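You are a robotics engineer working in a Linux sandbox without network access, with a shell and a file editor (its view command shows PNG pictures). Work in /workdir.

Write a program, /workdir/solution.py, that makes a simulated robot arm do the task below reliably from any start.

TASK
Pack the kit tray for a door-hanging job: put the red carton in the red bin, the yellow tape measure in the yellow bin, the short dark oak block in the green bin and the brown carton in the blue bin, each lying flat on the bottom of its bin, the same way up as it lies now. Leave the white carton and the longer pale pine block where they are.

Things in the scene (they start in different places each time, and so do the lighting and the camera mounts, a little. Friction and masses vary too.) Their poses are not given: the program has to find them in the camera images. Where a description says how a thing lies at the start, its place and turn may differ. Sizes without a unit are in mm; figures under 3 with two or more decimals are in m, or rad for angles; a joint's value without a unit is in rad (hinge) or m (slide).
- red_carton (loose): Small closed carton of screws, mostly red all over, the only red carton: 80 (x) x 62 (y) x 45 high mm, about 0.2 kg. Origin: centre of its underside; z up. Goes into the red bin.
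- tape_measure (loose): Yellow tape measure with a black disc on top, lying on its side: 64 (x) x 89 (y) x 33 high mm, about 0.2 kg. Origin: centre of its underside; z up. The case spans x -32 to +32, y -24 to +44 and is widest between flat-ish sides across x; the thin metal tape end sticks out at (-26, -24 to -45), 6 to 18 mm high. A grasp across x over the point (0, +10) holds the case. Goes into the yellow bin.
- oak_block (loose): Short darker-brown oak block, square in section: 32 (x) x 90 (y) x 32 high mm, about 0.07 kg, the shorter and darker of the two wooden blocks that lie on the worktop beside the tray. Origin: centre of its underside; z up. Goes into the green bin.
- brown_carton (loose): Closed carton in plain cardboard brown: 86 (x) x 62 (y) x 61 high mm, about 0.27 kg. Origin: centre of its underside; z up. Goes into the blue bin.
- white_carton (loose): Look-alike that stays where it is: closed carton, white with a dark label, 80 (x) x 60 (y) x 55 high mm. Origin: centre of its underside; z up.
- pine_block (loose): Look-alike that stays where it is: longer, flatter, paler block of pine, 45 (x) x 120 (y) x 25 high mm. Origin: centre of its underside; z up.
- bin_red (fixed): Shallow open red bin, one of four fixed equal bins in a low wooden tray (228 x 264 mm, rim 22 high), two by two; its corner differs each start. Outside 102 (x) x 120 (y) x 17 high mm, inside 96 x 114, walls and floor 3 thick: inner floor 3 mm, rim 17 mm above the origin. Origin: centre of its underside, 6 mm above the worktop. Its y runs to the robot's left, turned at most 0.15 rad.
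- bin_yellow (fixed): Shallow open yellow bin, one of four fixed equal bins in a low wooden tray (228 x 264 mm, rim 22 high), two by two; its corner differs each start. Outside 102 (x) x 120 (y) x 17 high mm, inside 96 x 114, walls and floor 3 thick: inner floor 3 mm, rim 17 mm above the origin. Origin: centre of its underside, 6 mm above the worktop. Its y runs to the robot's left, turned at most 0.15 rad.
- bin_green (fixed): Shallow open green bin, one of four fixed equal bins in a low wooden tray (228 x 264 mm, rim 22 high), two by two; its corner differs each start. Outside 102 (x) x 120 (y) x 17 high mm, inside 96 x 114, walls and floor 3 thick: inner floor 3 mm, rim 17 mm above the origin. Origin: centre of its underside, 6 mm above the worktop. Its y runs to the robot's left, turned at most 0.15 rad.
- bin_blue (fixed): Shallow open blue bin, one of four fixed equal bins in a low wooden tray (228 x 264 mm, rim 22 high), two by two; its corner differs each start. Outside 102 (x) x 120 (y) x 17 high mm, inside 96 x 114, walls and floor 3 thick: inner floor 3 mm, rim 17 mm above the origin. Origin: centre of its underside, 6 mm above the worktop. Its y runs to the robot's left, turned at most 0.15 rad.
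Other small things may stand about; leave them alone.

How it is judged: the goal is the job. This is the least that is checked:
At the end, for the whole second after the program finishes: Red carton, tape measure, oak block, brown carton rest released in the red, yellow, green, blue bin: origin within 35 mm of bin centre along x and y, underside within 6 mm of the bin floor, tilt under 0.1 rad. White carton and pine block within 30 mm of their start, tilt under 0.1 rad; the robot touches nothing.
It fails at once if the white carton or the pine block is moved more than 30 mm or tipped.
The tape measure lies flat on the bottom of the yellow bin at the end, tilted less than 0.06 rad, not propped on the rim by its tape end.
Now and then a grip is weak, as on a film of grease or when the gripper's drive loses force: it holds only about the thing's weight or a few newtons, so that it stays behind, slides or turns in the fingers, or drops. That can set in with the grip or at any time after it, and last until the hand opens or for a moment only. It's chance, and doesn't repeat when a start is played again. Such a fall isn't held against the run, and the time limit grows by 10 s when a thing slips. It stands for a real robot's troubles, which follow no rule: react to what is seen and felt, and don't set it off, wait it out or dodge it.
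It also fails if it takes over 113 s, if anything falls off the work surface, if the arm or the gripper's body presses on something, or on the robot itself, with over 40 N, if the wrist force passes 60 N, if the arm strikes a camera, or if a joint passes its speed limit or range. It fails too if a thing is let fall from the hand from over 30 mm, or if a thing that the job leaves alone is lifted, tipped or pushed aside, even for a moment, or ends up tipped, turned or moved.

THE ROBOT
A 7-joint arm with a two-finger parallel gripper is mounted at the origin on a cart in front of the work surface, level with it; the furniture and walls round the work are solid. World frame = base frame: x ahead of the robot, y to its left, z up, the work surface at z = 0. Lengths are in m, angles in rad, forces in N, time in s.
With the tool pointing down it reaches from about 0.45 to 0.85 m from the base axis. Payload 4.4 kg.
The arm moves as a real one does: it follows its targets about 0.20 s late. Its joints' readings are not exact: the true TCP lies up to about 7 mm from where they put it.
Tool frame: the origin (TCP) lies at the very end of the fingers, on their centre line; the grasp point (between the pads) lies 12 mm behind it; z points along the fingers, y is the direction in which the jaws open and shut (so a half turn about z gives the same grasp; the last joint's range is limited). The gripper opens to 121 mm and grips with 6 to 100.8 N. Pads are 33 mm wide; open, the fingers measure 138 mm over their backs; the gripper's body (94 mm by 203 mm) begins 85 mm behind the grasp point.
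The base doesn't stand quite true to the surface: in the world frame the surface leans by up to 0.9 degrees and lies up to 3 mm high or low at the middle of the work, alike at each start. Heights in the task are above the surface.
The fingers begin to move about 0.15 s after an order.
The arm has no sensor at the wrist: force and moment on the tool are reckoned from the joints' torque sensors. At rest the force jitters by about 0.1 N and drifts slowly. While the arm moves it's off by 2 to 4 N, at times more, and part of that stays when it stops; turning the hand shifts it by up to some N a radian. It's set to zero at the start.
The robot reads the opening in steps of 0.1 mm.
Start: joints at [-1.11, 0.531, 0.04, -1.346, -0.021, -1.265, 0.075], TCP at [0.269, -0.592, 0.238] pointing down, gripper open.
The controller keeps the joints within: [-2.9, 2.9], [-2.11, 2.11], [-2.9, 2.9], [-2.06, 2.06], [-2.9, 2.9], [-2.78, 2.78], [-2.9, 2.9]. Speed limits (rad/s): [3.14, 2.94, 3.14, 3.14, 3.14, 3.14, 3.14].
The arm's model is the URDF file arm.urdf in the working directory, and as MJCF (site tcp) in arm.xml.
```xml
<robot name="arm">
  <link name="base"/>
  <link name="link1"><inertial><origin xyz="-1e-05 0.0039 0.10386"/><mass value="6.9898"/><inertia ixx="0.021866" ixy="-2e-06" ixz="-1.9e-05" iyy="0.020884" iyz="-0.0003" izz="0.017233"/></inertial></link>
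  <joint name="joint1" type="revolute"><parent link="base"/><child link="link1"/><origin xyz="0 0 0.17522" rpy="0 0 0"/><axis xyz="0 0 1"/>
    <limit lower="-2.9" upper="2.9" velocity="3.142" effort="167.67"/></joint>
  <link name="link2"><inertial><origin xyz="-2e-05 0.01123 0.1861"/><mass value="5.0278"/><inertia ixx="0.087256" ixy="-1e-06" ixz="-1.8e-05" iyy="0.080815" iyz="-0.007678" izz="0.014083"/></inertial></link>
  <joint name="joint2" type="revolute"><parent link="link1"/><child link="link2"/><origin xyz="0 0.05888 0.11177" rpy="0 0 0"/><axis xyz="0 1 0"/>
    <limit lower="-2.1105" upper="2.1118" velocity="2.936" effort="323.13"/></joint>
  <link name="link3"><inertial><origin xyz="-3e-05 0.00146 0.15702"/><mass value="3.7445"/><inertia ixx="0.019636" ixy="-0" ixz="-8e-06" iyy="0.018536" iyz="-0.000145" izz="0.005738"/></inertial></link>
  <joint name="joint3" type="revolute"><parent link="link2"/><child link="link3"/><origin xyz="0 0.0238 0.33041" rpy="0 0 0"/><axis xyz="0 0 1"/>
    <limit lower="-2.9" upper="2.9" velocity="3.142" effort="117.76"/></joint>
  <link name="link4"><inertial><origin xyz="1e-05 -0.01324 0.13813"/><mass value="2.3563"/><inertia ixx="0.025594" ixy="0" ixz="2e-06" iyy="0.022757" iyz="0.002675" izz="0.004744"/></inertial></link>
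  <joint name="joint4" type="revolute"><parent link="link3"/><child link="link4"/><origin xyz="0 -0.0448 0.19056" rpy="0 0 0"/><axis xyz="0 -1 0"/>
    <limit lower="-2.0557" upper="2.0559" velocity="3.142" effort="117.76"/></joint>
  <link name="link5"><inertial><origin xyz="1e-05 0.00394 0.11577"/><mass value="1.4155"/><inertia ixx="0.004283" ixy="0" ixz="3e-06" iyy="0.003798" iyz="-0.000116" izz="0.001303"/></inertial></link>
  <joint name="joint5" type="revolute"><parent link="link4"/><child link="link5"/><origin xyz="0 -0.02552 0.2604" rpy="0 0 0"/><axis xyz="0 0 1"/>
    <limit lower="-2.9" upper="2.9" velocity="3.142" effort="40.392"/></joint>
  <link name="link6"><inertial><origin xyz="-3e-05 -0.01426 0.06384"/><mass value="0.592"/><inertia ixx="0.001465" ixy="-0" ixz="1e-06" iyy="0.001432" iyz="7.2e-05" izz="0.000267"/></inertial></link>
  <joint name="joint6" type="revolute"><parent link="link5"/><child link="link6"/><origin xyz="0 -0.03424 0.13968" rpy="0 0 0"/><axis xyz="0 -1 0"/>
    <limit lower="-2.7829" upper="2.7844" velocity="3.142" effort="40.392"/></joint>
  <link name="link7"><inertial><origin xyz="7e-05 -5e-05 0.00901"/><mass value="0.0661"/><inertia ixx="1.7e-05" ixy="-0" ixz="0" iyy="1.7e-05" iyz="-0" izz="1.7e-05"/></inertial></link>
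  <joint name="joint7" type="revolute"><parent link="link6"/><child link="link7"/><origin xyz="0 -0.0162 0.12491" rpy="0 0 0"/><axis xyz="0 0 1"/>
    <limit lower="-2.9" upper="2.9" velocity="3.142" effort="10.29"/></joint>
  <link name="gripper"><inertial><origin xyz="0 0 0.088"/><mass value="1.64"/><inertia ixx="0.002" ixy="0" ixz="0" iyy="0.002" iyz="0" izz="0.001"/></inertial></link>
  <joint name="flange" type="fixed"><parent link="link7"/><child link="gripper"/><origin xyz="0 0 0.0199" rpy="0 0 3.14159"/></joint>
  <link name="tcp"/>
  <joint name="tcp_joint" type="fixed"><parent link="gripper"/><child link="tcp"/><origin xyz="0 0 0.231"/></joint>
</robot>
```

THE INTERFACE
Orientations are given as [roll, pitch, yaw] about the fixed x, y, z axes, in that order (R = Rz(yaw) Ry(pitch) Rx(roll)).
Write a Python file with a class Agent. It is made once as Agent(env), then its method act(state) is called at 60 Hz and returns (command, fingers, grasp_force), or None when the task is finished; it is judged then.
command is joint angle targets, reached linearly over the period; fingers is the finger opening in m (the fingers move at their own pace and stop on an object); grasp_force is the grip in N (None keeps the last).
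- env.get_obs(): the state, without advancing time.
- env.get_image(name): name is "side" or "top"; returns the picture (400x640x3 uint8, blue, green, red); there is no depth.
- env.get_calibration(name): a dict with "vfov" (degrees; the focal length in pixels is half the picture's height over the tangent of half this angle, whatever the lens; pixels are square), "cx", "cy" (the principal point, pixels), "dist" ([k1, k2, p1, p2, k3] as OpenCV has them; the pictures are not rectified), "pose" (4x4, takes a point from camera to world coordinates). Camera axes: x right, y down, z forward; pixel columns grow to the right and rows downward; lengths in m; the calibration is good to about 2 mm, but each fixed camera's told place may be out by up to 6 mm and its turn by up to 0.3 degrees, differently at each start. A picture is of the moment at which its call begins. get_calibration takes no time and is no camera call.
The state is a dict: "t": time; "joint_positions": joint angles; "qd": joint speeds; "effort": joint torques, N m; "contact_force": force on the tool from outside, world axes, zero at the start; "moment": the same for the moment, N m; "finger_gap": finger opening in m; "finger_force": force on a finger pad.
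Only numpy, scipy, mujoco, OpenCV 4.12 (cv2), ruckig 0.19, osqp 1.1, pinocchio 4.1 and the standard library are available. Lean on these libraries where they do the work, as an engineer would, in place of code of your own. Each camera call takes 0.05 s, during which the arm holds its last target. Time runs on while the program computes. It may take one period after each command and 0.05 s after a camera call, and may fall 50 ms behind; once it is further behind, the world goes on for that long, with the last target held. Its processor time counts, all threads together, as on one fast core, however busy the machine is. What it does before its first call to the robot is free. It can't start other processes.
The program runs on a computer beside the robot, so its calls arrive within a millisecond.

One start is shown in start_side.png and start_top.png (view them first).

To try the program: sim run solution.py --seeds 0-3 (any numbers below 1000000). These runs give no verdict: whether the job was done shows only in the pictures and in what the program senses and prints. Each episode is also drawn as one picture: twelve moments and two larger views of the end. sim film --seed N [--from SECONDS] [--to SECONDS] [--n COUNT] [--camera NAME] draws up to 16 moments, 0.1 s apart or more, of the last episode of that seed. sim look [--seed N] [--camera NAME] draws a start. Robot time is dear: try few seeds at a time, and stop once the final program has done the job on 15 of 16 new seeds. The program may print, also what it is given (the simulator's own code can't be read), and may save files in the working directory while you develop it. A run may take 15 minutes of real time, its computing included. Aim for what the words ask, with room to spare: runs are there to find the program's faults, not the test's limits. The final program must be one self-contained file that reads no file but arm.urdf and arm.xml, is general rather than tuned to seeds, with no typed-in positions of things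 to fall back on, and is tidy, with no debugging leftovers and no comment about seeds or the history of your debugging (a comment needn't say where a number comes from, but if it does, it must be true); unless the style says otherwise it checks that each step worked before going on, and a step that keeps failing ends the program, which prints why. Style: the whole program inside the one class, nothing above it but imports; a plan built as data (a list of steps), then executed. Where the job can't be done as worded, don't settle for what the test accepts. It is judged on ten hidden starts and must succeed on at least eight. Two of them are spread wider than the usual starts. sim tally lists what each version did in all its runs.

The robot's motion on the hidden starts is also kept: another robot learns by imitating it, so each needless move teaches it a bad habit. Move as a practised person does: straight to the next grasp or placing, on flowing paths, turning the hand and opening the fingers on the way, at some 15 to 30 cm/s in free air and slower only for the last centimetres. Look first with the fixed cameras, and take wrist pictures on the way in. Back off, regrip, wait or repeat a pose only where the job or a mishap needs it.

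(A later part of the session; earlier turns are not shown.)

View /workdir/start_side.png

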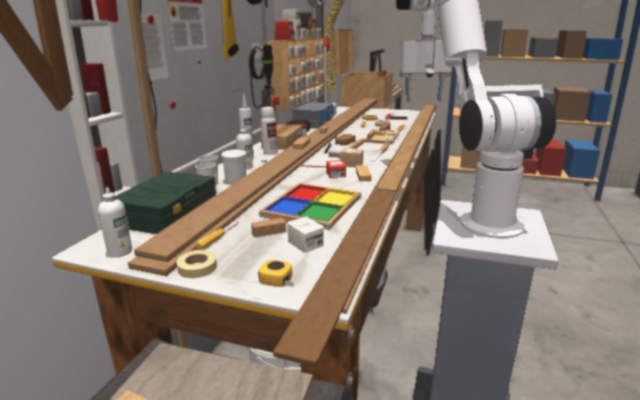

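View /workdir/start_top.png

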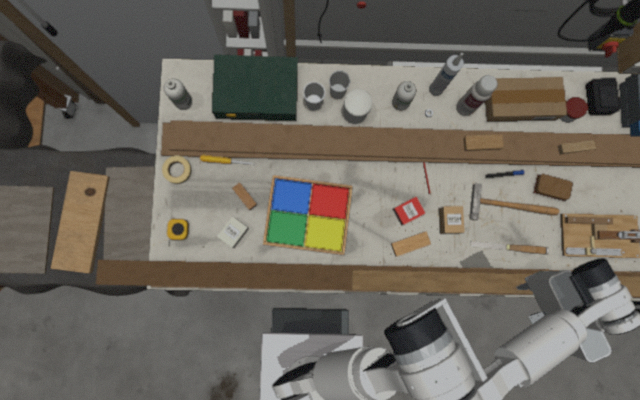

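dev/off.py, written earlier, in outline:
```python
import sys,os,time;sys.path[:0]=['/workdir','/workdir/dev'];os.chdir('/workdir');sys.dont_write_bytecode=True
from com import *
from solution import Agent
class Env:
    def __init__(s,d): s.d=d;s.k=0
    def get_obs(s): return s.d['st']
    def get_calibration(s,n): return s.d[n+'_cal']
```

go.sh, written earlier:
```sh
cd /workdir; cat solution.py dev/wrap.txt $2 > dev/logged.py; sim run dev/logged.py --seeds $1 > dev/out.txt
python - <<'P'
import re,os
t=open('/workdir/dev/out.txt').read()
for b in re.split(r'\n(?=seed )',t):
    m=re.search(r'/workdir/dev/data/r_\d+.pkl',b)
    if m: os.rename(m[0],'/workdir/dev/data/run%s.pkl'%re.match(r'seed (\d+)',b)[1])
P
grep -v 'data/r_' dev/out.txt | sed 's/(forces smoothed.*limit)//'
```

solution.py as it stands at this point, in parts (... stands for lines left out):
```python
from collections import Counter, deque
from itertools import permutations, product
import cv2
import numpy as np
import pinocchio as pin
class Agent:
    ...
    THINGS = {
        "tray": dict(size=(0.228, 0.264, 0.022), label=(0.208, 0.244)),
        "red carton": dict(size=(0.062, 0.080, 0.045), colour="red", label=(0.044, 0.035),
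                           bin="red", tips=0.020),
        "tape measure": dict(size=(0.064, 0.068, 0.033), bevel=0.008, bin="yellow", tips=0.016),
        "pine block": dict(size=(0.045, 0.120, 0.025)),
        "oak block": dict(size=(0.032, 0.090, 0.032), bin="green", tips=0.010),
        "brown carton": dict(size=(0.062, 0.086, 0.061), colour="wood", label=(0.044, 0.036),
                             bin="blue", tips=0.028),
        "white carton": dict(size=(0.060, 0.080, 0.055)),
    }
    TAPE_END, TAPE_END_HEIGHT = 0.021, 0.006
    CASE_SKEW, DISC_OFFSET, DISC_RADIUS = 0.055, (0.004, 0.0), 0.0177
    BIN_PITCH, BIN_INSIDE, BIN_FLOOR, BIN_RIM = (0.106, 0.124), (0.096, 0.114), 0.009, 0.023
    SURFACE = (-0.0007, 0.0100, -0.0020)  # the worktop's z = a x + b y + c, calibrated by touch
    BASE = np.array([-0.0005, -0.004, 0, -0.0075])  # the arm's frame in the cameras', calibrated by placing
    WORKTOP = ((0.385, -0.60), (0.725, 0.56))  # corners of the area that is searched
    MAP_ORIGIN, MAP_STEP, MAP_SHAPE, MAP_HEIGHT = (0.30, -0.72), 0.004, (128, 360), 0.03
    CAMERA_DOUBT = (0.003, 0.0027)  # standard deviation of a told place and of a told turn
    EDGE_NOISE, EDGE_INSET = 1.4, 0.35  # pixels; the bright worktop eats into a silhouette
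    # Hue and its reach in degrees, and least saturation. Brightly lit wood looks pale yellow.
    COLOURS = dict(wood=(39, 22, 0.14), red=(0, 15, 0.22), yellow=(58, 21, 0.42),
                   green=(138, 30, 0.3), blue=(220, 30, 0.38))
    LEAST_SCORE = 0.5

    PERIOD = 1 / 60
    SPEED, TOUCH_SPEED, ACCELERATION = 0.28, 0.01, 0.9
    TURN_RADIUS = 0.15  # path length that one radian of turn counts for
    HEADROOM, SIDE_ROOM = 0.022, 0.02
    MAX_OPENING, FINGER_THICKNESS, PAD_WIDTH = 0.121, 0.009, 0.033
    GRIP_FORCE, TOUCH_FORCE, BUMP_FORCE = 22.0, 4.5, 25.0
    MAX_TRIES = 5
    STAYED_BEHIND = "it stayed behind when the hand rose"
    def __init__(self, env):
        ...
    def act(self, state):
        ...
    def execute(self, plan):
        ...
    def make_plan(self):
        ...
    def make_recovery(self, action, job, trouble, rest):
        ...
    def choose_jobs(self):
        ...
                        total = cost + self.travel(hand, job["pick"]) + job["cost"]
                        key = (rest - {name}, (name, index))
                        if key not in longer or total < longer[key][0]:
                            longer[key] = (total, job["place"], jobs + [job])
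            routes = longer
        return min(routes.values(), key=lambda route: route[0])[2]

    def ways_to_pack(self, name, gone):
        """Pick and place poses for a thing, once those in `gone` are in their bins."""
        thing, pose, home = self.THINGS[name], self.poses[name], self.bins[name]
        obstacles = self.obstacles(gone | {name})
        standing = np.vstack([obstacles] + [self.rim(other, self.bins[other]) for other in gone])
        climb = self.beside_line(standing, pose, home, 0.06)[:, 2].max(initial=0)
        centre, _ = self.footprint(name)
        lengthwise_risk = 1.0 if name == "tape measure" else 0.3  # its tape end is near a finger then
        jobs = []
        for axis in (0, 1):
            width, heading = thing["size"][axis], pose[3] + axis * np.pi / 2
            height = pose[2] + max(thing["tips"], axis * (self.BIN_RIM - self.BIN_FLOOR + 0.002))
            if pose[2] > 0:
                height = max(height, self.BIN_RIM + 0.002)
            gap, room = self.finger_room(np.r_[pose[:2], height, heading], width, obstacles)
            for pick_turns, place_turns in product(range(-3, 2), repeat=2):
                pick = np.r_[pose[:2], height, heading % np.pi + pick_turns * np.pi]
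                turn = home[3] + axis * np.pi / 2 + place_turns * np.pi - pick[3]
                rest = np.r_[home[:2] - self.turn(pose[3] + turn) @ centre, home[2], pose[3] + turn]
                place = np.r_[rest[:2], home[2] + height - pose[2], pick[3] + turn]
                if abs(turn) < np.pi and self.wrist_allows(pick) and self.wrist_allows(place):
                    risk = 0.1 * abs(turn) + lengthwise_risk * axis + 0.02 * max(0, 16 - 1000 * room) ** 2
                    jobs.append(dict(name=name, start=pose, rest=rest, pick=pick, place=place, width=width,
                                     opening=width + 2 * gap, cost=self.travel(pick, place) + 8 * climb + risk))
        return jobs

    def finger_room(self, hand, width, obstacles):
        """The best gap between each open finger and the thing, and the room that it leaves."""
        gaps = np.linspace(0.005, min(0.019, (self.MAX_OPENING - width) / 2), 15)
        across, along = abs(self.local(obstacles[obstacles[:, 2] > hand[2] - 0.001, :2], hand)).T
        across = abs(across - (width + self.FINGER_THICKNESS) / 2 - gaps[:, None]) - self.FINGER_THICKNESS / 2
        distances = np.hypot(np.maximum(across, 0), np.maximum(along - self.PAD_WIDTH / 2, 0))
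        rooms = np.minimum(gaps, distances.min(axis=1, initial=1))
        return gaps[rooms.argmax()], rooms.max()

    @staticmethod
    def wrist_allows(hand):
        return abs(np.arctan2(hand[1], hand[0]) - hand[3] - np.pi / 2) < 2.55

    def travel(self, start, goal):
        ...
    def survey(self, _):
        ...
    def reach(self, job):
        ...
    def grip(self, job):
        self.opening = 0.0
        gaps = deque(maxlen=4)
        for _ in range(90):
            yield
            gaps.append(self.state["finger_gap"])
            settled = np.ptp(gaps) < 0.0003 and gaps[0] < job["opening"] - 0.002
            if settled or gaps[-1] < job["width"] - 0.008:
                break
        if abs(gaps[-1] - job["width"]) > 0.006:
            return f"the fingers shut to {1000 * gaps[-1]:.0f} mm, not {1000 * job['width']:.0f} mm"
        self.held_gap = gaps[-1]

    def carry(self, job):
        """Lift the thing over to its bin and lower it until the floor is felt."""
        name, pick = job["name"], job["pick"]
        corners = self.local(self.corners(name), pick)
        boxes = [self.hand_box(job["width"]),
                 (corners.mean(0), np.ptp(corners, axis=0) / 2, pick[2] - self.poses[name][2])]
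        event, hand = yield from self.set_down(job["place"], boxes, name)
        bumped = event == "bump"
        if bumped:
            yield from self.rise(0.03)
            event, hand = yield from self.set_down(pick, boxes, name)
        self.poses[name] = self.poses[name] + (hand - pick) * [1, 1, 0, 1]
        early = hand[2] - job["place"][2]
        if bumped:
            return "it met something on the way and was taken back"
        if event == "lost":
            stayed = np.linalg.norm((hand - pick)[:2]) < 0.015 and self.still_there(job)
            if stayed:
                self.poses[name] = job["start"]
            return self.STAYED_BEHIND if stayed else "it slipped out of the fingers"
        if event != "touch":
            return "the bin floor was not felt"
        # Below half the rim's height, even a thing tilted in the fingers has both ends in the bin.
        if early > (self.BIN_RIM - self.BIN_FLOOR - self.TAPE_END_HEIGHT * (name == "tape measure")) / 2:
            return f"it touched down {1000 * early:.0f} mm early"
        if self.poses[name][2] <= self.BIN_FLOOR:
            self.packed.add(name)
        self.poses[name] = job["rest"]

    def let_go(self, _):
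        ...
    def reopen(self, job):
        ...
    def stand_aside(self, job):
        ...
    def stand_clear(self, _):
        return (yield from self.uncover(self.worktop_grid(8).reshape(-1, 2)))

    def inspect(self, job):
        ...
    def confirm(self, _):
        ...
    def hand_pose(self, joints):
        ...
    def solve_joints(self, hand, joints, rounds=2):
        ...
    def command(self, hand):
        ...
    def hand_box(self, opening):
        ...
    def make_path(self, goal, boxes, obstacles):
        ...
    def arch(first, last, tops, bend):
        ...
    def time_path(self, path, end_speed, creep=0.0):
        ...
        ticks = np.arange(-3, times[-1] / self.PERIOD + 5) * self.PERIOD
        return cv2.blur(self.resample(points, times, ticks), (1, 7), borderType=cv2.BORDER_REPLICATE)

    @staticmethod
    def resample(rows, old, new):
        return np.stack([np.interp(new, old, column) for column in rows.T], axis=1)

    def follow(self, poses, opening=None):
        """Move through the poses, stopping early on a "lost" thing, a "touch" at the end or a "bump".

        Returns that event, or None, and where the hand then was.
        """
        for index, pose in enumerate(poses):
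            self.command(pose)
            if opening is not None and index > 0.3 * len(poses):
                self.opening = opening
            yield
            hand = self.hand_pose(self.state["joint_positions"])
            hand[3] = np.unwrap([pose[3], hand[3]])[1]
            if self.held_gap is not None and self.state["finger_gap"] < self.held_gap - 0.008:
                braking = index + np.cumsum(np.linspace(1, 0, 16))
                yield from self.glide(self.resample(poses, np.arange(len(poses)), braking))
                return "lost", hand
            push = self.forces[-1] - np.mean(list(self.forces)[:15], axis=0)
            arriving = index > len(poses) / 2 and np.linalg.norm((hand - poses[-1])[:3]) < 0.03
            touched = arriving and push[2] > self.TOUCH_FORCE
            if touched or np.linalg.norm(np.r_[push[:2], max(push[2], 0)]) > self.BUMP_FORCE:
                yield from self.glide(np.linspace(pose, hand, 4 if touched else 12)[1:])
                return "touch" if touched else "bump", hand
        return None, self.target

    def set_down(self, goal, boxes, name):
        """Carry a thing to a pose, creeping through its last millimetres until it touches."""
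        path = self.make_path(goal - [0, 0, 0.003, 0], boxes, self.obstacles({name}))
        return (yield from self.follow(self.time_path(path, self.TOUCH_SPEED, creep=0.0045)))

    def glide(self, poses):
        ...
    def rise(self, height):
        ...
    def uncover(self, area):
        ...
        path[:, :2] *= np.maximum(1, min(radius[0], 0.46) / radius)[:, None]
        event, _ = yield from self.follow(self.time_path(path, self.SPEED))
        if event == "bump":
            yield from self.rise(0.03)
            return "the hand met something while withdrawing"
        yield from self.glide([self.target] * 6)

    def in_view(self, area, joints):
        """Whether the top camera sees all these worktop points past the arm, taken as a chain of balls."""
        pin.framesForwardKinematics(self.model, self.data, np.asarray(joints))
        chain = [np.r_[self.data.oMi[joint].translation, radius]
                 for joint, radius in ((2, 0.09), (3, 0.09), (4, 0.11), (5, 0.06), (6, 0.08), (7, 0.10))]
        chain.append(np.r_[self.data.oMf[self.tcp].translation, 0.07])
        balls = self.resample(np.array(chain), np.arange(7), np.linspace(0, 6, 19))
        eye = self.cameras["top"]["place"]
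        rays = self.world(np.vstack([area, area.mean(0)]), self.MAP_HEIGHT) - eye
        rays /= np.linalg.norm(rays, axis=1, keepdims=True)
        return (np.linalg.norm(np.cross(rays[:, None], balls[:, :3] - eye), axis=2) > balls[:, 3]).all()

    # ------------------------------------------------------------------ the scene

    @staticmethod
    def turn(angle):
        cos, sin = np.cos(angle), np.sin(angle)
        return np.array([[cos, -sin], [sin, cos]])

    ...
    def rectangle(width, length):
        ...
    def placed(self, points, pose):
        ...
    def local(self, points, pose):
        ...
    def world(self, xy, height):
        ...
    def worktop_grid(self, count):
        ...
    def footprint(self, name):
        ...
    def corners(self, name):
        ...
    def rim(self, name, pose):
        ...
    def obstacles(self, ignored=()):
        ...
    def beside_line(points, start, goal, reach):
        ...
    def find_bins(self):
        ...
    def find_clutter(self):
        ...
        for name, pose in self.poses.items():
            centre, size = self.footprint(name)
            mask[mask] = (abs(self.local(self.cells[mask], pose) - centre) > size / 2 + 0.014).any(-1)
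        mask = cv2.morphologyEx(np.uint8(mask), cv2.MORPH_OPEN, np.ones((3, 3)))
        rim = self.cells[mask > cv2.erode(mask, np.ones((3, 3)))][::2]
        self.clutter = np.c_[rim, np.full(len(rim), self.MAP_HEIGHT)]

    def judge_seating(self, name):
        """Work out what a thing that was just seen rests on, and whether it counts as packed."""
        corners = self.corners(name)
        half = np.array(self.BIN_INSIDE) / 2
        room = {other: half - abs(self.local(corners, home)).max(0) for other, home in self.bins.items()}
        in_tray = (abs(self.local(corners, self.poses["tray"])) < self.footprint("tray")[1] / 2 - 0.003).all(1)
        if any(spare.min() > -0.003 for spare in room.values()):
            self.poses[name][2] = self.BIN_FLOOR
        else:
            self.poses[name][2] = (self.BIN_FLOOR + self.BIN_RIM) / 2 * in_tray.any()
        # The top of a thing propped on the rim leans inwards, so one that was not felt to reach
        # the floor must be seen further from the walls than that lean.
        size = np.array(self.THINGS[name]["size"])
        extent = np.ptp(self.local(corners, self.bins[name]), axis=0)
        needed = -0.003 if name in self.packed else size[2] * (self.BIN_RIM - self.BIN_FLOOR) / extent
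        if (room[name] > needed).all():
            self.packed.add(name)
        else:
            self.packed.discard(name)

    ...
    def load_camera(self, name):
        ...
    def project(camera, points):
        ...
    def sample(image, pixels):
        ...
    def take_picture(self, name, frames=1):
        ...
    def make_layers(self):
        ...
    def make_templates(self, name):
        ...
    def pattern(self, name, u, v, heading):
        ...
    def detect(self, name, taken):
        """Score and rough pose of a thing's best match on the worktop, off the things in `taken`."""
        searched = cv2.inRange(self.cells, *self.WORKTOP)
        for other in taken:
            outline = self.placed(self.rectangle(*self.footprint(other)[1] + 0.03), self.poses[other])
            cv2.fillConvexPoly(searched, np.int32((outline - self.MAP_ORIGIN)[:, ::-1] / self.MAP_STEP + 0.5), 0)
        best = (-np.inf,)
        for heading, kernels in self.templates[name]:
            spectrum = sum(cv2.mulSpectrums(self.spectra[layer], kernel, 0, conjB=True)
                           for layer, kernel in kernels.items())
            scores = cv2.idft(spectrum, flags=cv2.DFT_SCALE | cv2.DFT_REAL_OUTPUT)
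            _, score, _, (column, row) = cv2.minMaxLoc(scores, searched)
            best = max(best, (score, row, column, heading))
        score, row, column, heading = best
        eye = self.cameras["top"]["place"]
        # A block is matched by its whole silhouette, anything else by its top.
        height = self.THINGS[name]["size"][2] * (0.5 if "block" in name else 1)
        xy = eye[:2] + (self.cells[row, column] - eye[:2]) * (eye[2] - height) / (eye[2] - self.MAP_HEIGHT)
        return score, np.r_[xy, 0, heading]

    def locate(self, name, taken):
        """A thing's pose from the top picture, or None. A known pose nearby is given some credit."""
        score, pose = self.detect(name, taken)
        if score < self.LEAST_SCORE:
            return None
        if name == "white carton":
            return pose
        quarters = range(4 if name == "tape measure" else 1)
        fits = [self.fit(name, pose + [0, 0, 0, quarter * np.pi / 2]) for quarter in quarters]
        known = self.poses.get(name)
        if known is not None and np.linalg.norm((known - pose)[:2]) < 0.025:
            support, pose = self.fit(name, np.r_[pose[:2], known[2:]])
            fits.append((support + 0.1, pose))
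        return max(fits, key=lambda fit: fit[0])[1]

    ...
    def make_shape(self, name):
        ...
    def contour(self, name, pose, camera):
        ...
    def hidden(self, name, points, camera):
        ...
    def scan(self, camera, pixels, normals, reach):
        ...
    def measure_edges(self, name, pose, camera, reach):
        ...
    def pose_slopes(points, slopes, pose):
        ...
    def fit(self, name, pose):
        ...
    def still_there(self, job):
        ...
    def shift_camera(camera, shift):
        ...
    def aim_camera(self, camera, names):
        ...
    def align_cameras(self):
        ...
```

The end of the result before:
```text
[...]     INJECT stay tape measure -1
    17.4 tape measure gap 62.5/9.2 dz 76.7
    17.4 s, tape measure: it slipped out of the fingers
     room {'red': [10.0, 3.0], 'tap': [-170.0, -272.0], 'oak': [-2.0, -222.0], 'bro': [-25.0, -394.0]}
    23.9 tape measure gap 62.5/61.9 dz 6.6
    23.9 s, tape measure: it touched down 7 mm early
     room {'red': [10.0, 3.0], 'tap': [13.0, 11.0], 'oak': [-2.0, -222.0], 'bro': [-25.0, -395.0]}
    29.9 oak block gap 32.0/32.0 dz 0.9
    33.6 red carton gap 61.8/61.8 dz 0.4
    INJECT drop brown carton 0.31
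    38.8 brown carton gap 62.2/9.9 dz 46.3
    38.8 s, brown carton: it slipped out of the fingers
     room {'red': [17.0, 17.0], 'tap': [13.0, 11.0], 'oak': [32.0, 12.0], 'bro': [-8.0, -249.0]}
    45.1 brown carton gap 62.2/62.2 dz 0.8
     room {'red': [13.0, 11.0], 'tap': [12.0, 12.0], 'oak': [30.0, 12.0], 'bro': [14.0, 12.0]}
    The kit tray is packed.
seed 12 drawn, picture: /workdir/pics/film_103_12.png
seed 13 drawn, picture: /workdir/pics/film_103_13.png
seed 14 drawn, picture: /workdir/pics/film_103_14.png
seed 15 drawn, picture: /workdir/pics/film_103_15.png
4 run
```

```bash
cd /workdir/dev; cat > iv.py <<'E'
from off import *
a=Agent(Env(load(0)));o=[]
for arg in sys.argv[1:]:
    s,k,n=arg.split(':');n=[m for m in a.kit if m.startswith(n)][0]
    c,b,P=pickle.load(open(f'dev/data/run{s}.pkl','rb'))['I'][int(k)]
    im=c['chroma']*np.exp(c['shade'])[...,None]/c['chroma'].mean(2,keepdims=True)*150
    u=a.project(c,a.world(P[n][:2],.03)).astype(int);im=cv2.resize(im[u[1]-30:u[1]+30,u[0]-30:u[0]+30],None,fx=7,fy=7,interpolation=cv2.INTER_CUBIC).clip(0,255).astype('u1')
    for v in a.project(c,a.contour(n,P[n],c)[0]): cv2.circle(im,tuple(((v-u+30.5)*7).astype(int).tolist()),2,(255,0,255),-1)
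    a.cameras['top']=c;a.make_layers();a.poses=P
    cv2.putText(im,arg+' %.2f %.2f'%(a.detect(n,[])[0],a.fit(n,P[n])[0]),(5,20),0,.7,(255,255,255),2);o.append(im)
cv2.imwrite('dev/a.png',grid(o,4))
E
python iv.py 13:1:t 13:2:t 13:3:t 14:3:r 14:4:r 14:5:r 12:3:b 12:4:b 15:0:r 14:1:o 14:2:t 15:4:b; cd ..; sim film --seed 13 --from 19.5 --to 22 --n 4 --camera side
```

View /workdir/dev/a.png

```text
picture: /workdir/pics/part_0_13.png
```

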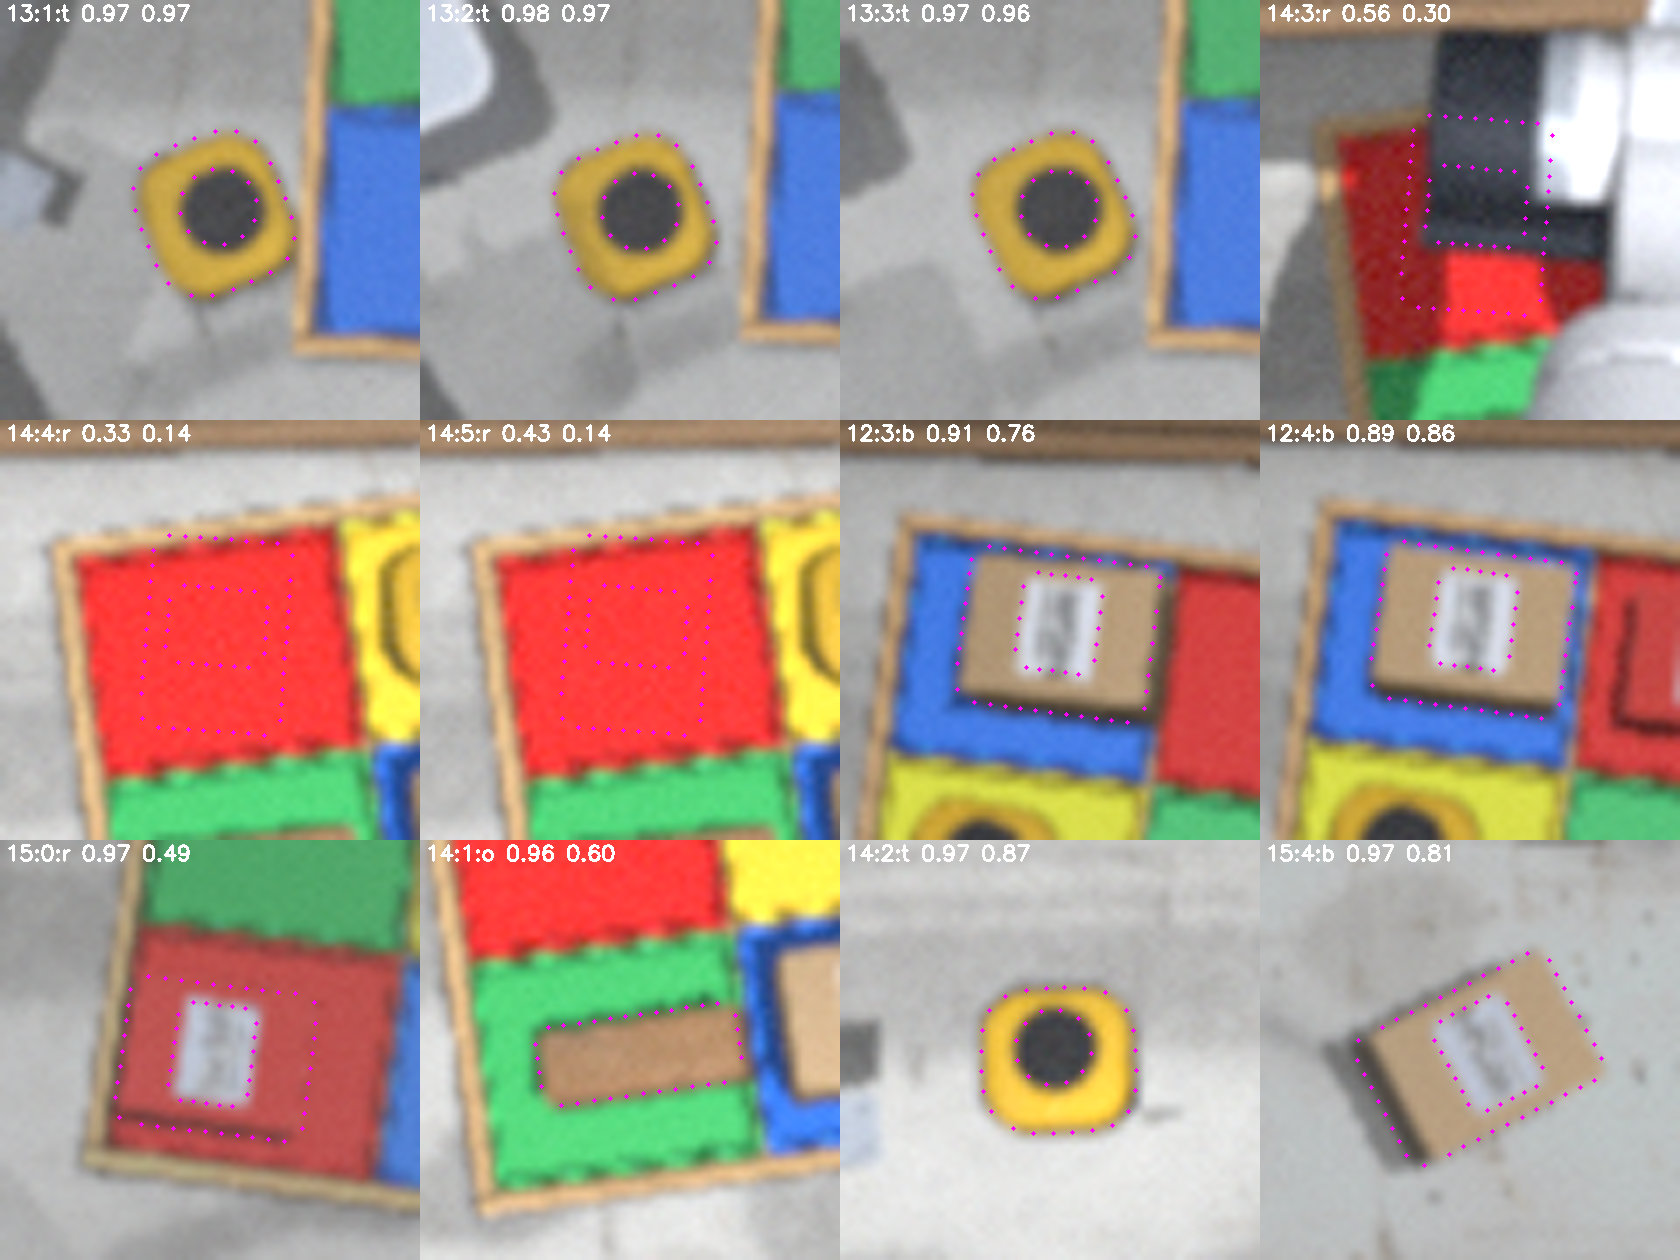

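View /workdir/pics/film_103_14.png

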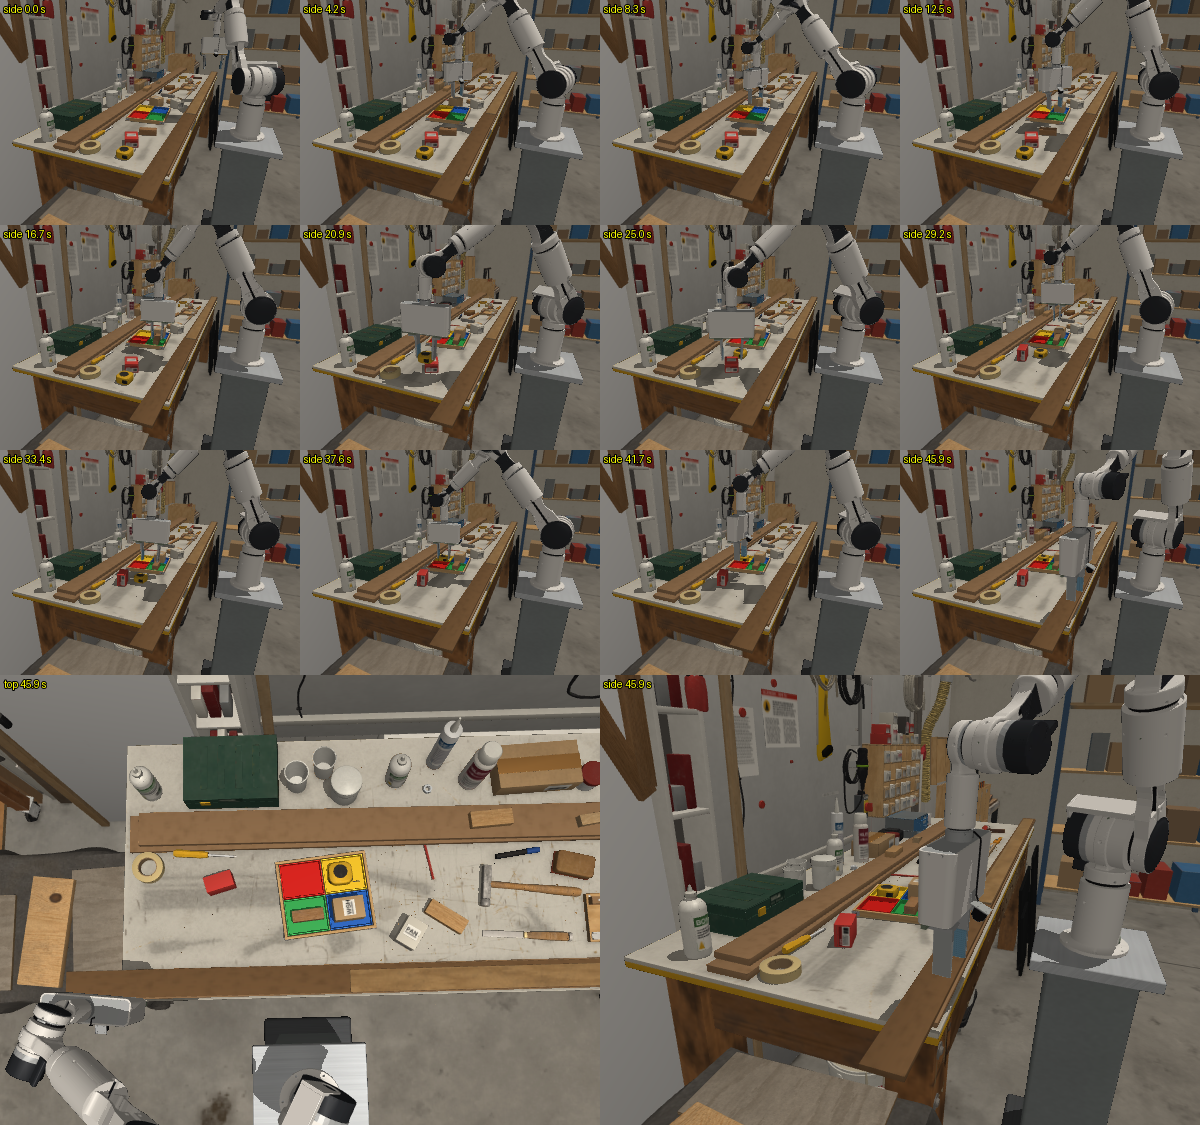

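```bash
cd /workdir; python - <<'E'
s=open('solution.py').read()
def R(a,b):
    global s
    assert s.count(a)==1,a
    s=s.replace(a,b)
def B(a,b,t):
    global s
    s=s[:s.index(a)]+t+s[s.index(b):]
B("    def ways_to_pack(","    def finger_room(",'''    def ways_to_pack(self, name, gone):
        """Pick and place poses for a thing, once those in `gone` are in their bins, with costs in metres."""
        pose, home = self.poses[name], self.bins[name]
        obstacles = self.obstacles(gone | {name})
        standing = np.vstack([obstacles] + [self.rim(other, self.bins[other]) for other in gone])
        climb = self.beside_line(standing, pose, home, 0.06)[:, 2].max(initial=0)
        delay = len(gone) * self.on_tray(name)  # a thing astray on the tray is in the others' way
        jobs = []
        for grasp, width, opening, risk in self.grasps(name, obstacles):
            for pick_turns, place_turns in product(range(-2, 2), (-1, 0)):
                pick = grasp + [0, 0, 0, pick_turns * np.pi]
                turn = (home[3] - pose[3]) % np.pi + place_turns * np.pi
                rest = np.r_[home[:2] - self.turn(pose[3] + turn) @ self.footprint(name)[0], home[2], pose[3] + turn]
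                place = pick + rest - pose
                if self.wrist_allows(pick) and self.wrist_allows(place):
                    cost = self.travel(pick, place) + 8 * climb + 5 * delay + 0.1 * abs(turn) + risk
                    jobs.append(dict(name=name, start=pose, rest=rest, pick=pick, place=place,
                                     width=width, opening=opening, cost=cost))
        return jobs

    def grasps(self, name, obstacles):
        """Hand pose, width held, opening and risk of each grasp: across or lengthwise, deep or above the rim."""
        thing, pose = self.THINGS[name], self.poses[name]
        over_rim = self.BIN_RIM + 0.002
        lengthwise_risk = 1.0 if name == "tape measure" else 0.3  # its tape end is near a finger then
        for axis, width in enumerate(thing["size"][:2]):
            deep = pose[2] + max(thing["tips"], axis * (over_rim - self.BIN_FLOOR))
            for height in sorted({deep, max(deep, over_rim)}):
                hand = np.r_[pose[:2], height, (pose[3] + axis * np.pi / 2) % np.pi]
                gap, room = self.finger_room(hand, width, obstacles)
                risk = lengthwise_risk * axis + 250 * (height - deep) + 0.02 * max(0, 16 - 1000 * room) ** 2
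                yield hand, width, width + 2 * gap, risk

''')
B("    def in_view(","    # ------------------------------------------------------------------ the scene",'''    def arm_cover(self, joints):
        """Centres and radii of the discs of worktop that the arm, as a chain of balls, hides from above."""
        pin.framesForwardKinematics(self.model, self.data, np.asarray(joints))
        chain = [np.r_[self.data.oMi[joint].translation, radius]
                 for joint, radius in ((2, 0.09), (3, 0.09), (4, 0.11), (5, 0.06), (6, 0.08), (7, 0.10))]
        chain.append(np.r_[self.data.oMf[self.tcp].translation, 0.07])
        balls = self.resample(np.array(chain), np.arange(7), np.linspace(0, 6, 19))
        eye = self.cameras["top"]["place"]
        scale = (eye[2] - self.MAP_HEIGHT) / (eye[2] - balls[:, 2])
        return eye[:2] + (balls[:, :2] - eye[:2]) * scale[:, None], balls[:, 3] * scale

    def in_view(self, area, joints):
        """Whether the top camera sees these corners, and the points midway between them, past the arm."""
        centres, radii = self.arm_cover(joints)
        points = (area[:, None] + area).reshape(-1, 1, 2) / 2
        return (np.linalg.norm(points - centres, axis=2) > radii).all()

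''')
R("self.worktop_grid(8)","self.worktop_grid(3)")
R("        best = (-np.inf,)\n",'''        for centre, radius in zip(*self.arm_cover(self.state["joint_positions"])):
            row, column = (centre - self.MAP_ORIGIN) / self.MAP_STEP
            cv2.circle(searched, (round(column), round(row)), round(radius / self.MAP_STEP), 0, cv2.FILLED)
        best = (-np.inf,)
''')
B("    def judge_seating(","        # The top of a thing propped",'''    def on_tray(self, name):
        rim = self.local(self.rim(name, self.poses[name])[:, :2], self.poses["tray"])
        return (abs(rim) < self.footprint("tray")[1] / 2).all(1).any()

    def judge_seating(self, name):
        """Work out the lowest that a thing just seen can lie, and whether it counts as packed."""
        corners = self.corners(name)
        room = np.array(self.BIN_INSIDE) / 2 - abs(self.local(corners, self.bins[name])).max(0)
        centre = self.local(self.poses[name][:2], self.poses["tray"])
        self.poses[name][2] = self.BIN_FLOOR * (abs(centre) < self.footprint("tray")[1] / 2).all()
''')
R("(room[name] > needed)","(room > needed)")
R('''        event, hand = yield from self.set_down(job["place"], boxes, name)
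''','''        # A thing taken off the tray may have lain on a rim, and so sit that much higher in the hand.
        doubt = (self.BIN_RIM - self.BIN_FLOOR) * self.on_tray(name)
        event, hand = yield from self.set_down(job["place"], boxes, name, doubt)
''')
R("self.set_down(pick, boxes, name)","self.set_down(pick, boxes, name, 0.0)")
R("        if self.poses[name][2] <= self.BIN_FLOOR:\n            self.packed.add(name)","        if not doubt or abs(early) < 0.002:\n            self.packed.add(name)")
R("def set_down(self, goal, boxes, name):","def set_down(self, goal, boxes, name, doubt):")
R("goal - [0, 0, 0.003, 0]","goal - [0, 0, 0.003 + doubt, 0]")
R("creep=0.0045","creep=0.0045 + doubt")
R("np.linalg.norm((hand - poses[-1])[:3]) < 0.03","np.linalg.norm((hand - poses[-1])[:3]) < 0.03 + doubt")
R("def follow(self, poses, opening=None):","def follow(self, poses, opening=None, doubt=0.0):")
R("creep=0.0045 + doubt)))","creep=0.0045 + doubt), doubt=doubt))")
R('if abs(gaps[-1] - job["width"]) > 0.006:','if abs(gaps[-1] - job["width"]) > 0.007:')
R("        return max(fits, key=lambda fit: fit[0])[1]","        return max(fits, key=lambda fit: fit[0])[1]")
R("LEAST_SCORE = 0.5","LEAST_SCORE = 0.55")
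open('solution.py','w').write(s)
s=open('dev/inj.txt').read().replace("['stay','drop','rim','drop']","['drop','drop','drop']").replace("uniform(.1,.95)","uniform(.45,.99)").replace("else .2)","else .3)")
open('dev/inj.txt','w').write(s)
E
bash dev/go.sh 16-20 dev/inj.txt
```

```text
seed 16: stopped at 32.52 s: the force at the wrist passed 60 N (32.52 s, 0.24 s of it while the program computed)
  peaks : {'wrist_N': 64.2, 'joint_speed': 0.5}
  printed:
    INJECT drop oak block 0.77
    5.1 oak block gap 32.0/0.4 dz 9.5
    5.1 s, oak block: it slipped out of the fingers
     room {'red': [-79.0, -279.0], 'tap': [-30.0, -316.0], 'oak': [29.0, -114.0], 'bro': [-11.0, -415.0]}
    INJECT drop red carton 0.72
    9.7 red carton gap 61.9/0.4 dz 42.9
    9.7 s, red carton: it slipped out of the fingers
     room {'red': [-84.0, -269.0], 'tap': [-30.0, -315.0], 'oak': [29.0, -114.0], 'bro': [-11.0, -415.0]}
    15.6 oak block gap 32.0/32.0 dz 0.5
    21.0 red carton gap 61.9/61.9 dz 0.9
    27.0 brown carton gap 62.2/62.2 dz 1.1
    INJECT drop tape measure 0.82
seed 17: stopped at 15.71 s: the force at the wrist passed 60 N (15.71 s, 0.11 s of it while the program computed)
  peaks : {'wrist_N': 65.45, 'joint_speed': 0.59}
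  printed:
    INJECT drop tape measure 0.61
    5.5 tape measure gap 62.3/9.2 dz 31.1
    5.5 s, tape measure: it slipped out of the fingers
     room {'red': [-75.0, -261.0], 'tap': [-2.0, -130.0], 'oak': [-42.0, -156.0], 'bro': [-86.0, -269.0]}
    11.2 tape measure gap 62.5/62.5 dz 0.6
    INJECT drop brown carton 0.76
seed 18: stopped at 22.60 s: the force at the wrist passed 60 N (22.6 s, 0.19 s of it while the program computed)
  peaks : {'wrist_N': 62.57, 'joint_speed': 0.47}
  printed:
    INJECT drop tape measure 0.53
    5.0 tape measure gap 62.3/9.2 dz 60.2
    5.0 s, tape measure: it slipped out of the fingers
     room {'red': [-22.0, -187.0], 'tap': [-23.0, -215.0], 'oak': [-183.0, -454.0], 'bro': [-101.0, -147.0]}
    12.0 tape measure gap 66.7/66.7 dz 0.6
    16.9 red carton gap 61.9/61.9 dz 0.9
    INJECT drop oak block 0.9
seed 19: ran (41.91 s, 0.12 s of it while the program computed)
  peaks : {'wrist_N': 21.96, 'joint_speed': 0.33}
  printed:
    INJECT drop red carton 0.74
    5.6 red carton gap 61.8/9.9 dz 10.0
    5.6 s, red carton: it slipped out of the fingers
     room {'red': [-14.0, -50.0], 'tap': [-118.0, -289.0], 'oak': [-12.0, -261.0], 'bro': [-84.0, -323.0]}
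    11.5 red carton gap 61.8/61.9 dz -4.1
    INJECT drop tape measure 0.66
    15.8 tape measure gap 62.6/9.2 dz 15.4
    15.8 s, tape measure: it slipped out of the fingers
     room {'red': [15.0, 15.0], 'tap': [-3.0, -117.0], 'oak': [-10.0, -262.0], 'bro': [-84.0, -323.0]}
    22.1 tape measure gap 62.7/62.7 dz 0.8
    INJECT drop brown carton 0.55
    26.8 brown carton gap 62.2/9.9 dz 27.8
    26.8 s, brown carton: it slipped out of the fingers
     room {'red': [15.0, 15.0], 'tap': [12.0, 11.0], 'oak': [-10.0, -262.0], 'bro': [3.0, -99.0]}
    33.3 brown carton gap 62.2/62.2 dz 0.5
    38.9 oak block gap 32.0/32.0 dz 0.8
     room {'red': [15.0, 15.0], 'tap': [11.0, 10.0], 'oak': [28.0, 10.0], 'bro': [13.0, 13.0]}
    The kit tray is packed.
seed 20: ran (62.97 s, 0.08 s of it while the program computed)
  peaks : {'wrist_N': 40.4, 'joint_speed': 0.41}
  printed:
    INJECT drop red carton 0.7
    5.2 red carton gap 61.9/9.9 dz 20.5
    5.2 s, red carton: it slipped out of the fingers
     room {'red': [-13.0, -106.0], 'tap': [-43.0, -394.0], 'oak': [-107.0, -207.0], 'bro': [-38.0, -312.0]}
    11.0 red carton gap 67.8/67.8 dz -0.0
    16.9 tape measure gap 62.3/62.4 dz 0.9
    INJECT drop oak block 0.99
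    21.3 oak block gap 32.0/36.0 dz 20.3
    21.3 s, oak block: it touched down 20 mm early
     room {'red': [14.0, 13.0], 'tap': [-17.0, -17.0], 'oak': [29.0, 9.0], 'bro': [-38.0, -313.0]}
    27.4 tape measure gap 70.4/70.4 dz 3.3
    INJECT drop brown carton 0.94
    32.9 brown carton gap 62.2/62.2 dz 16.4
    32.9 s, brown carton: it touched down 16 mm early
     room {'red': [14.0, 13.0], 'tap': [-1.0, -19.0], 'oak': [30.0, 9.0], 'bro': [15.0, 3.0]}
    39.9 brown carton gap 62.2/62.2 dz 0.5
    39.9 s, brown carton: it met something on the way and was taken back
     room {'red': [13.0, 13.0], 'tap': [-1.0, -18.0], 'oak': [28.0, 9.0], 'bro': [14.0, 4.0]}
    47.2 brown carton gap 62.2/62.2 dz 0.6
    47.2 s, brown carton: it met something on the way and was taken back
     room {'red': [14.0, 13.0], 'tap': [-2.0, -19.0], 'oak': [28.0, 9.0], 'bro': [13.0, 5.0]}
    54.4 brown carton gap 62.2/62.2 dz 0.6
    54.4 s, brown carton: it met something on the way and was taken back
     room {'red': [13.0, 12.0], 'tap': [-3.0, -20.0], 'oak': [28.0, 9.0], 'bro': [11.0, 5.0]}
    61.7 brown carton gap 62.2/62.2 dz 0.6
    61.7 s, brown carton: it met something on the way and was taken back
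    Stopping: step 'carry' keeps failing.
seed 16 drawn, picture: /workdir/pics/film_108_16.png
seed 17 drawn, picture: /workdir/pics/film_108_17.png
seed 18 drawn, picture: /workdir/pics/film_108_18.png
seed 19 drawn, picture: /workdir/pics/film_108_19.png
seed 20 drawn, picture: /workdir/pics/film_108_20.png
5 run
```

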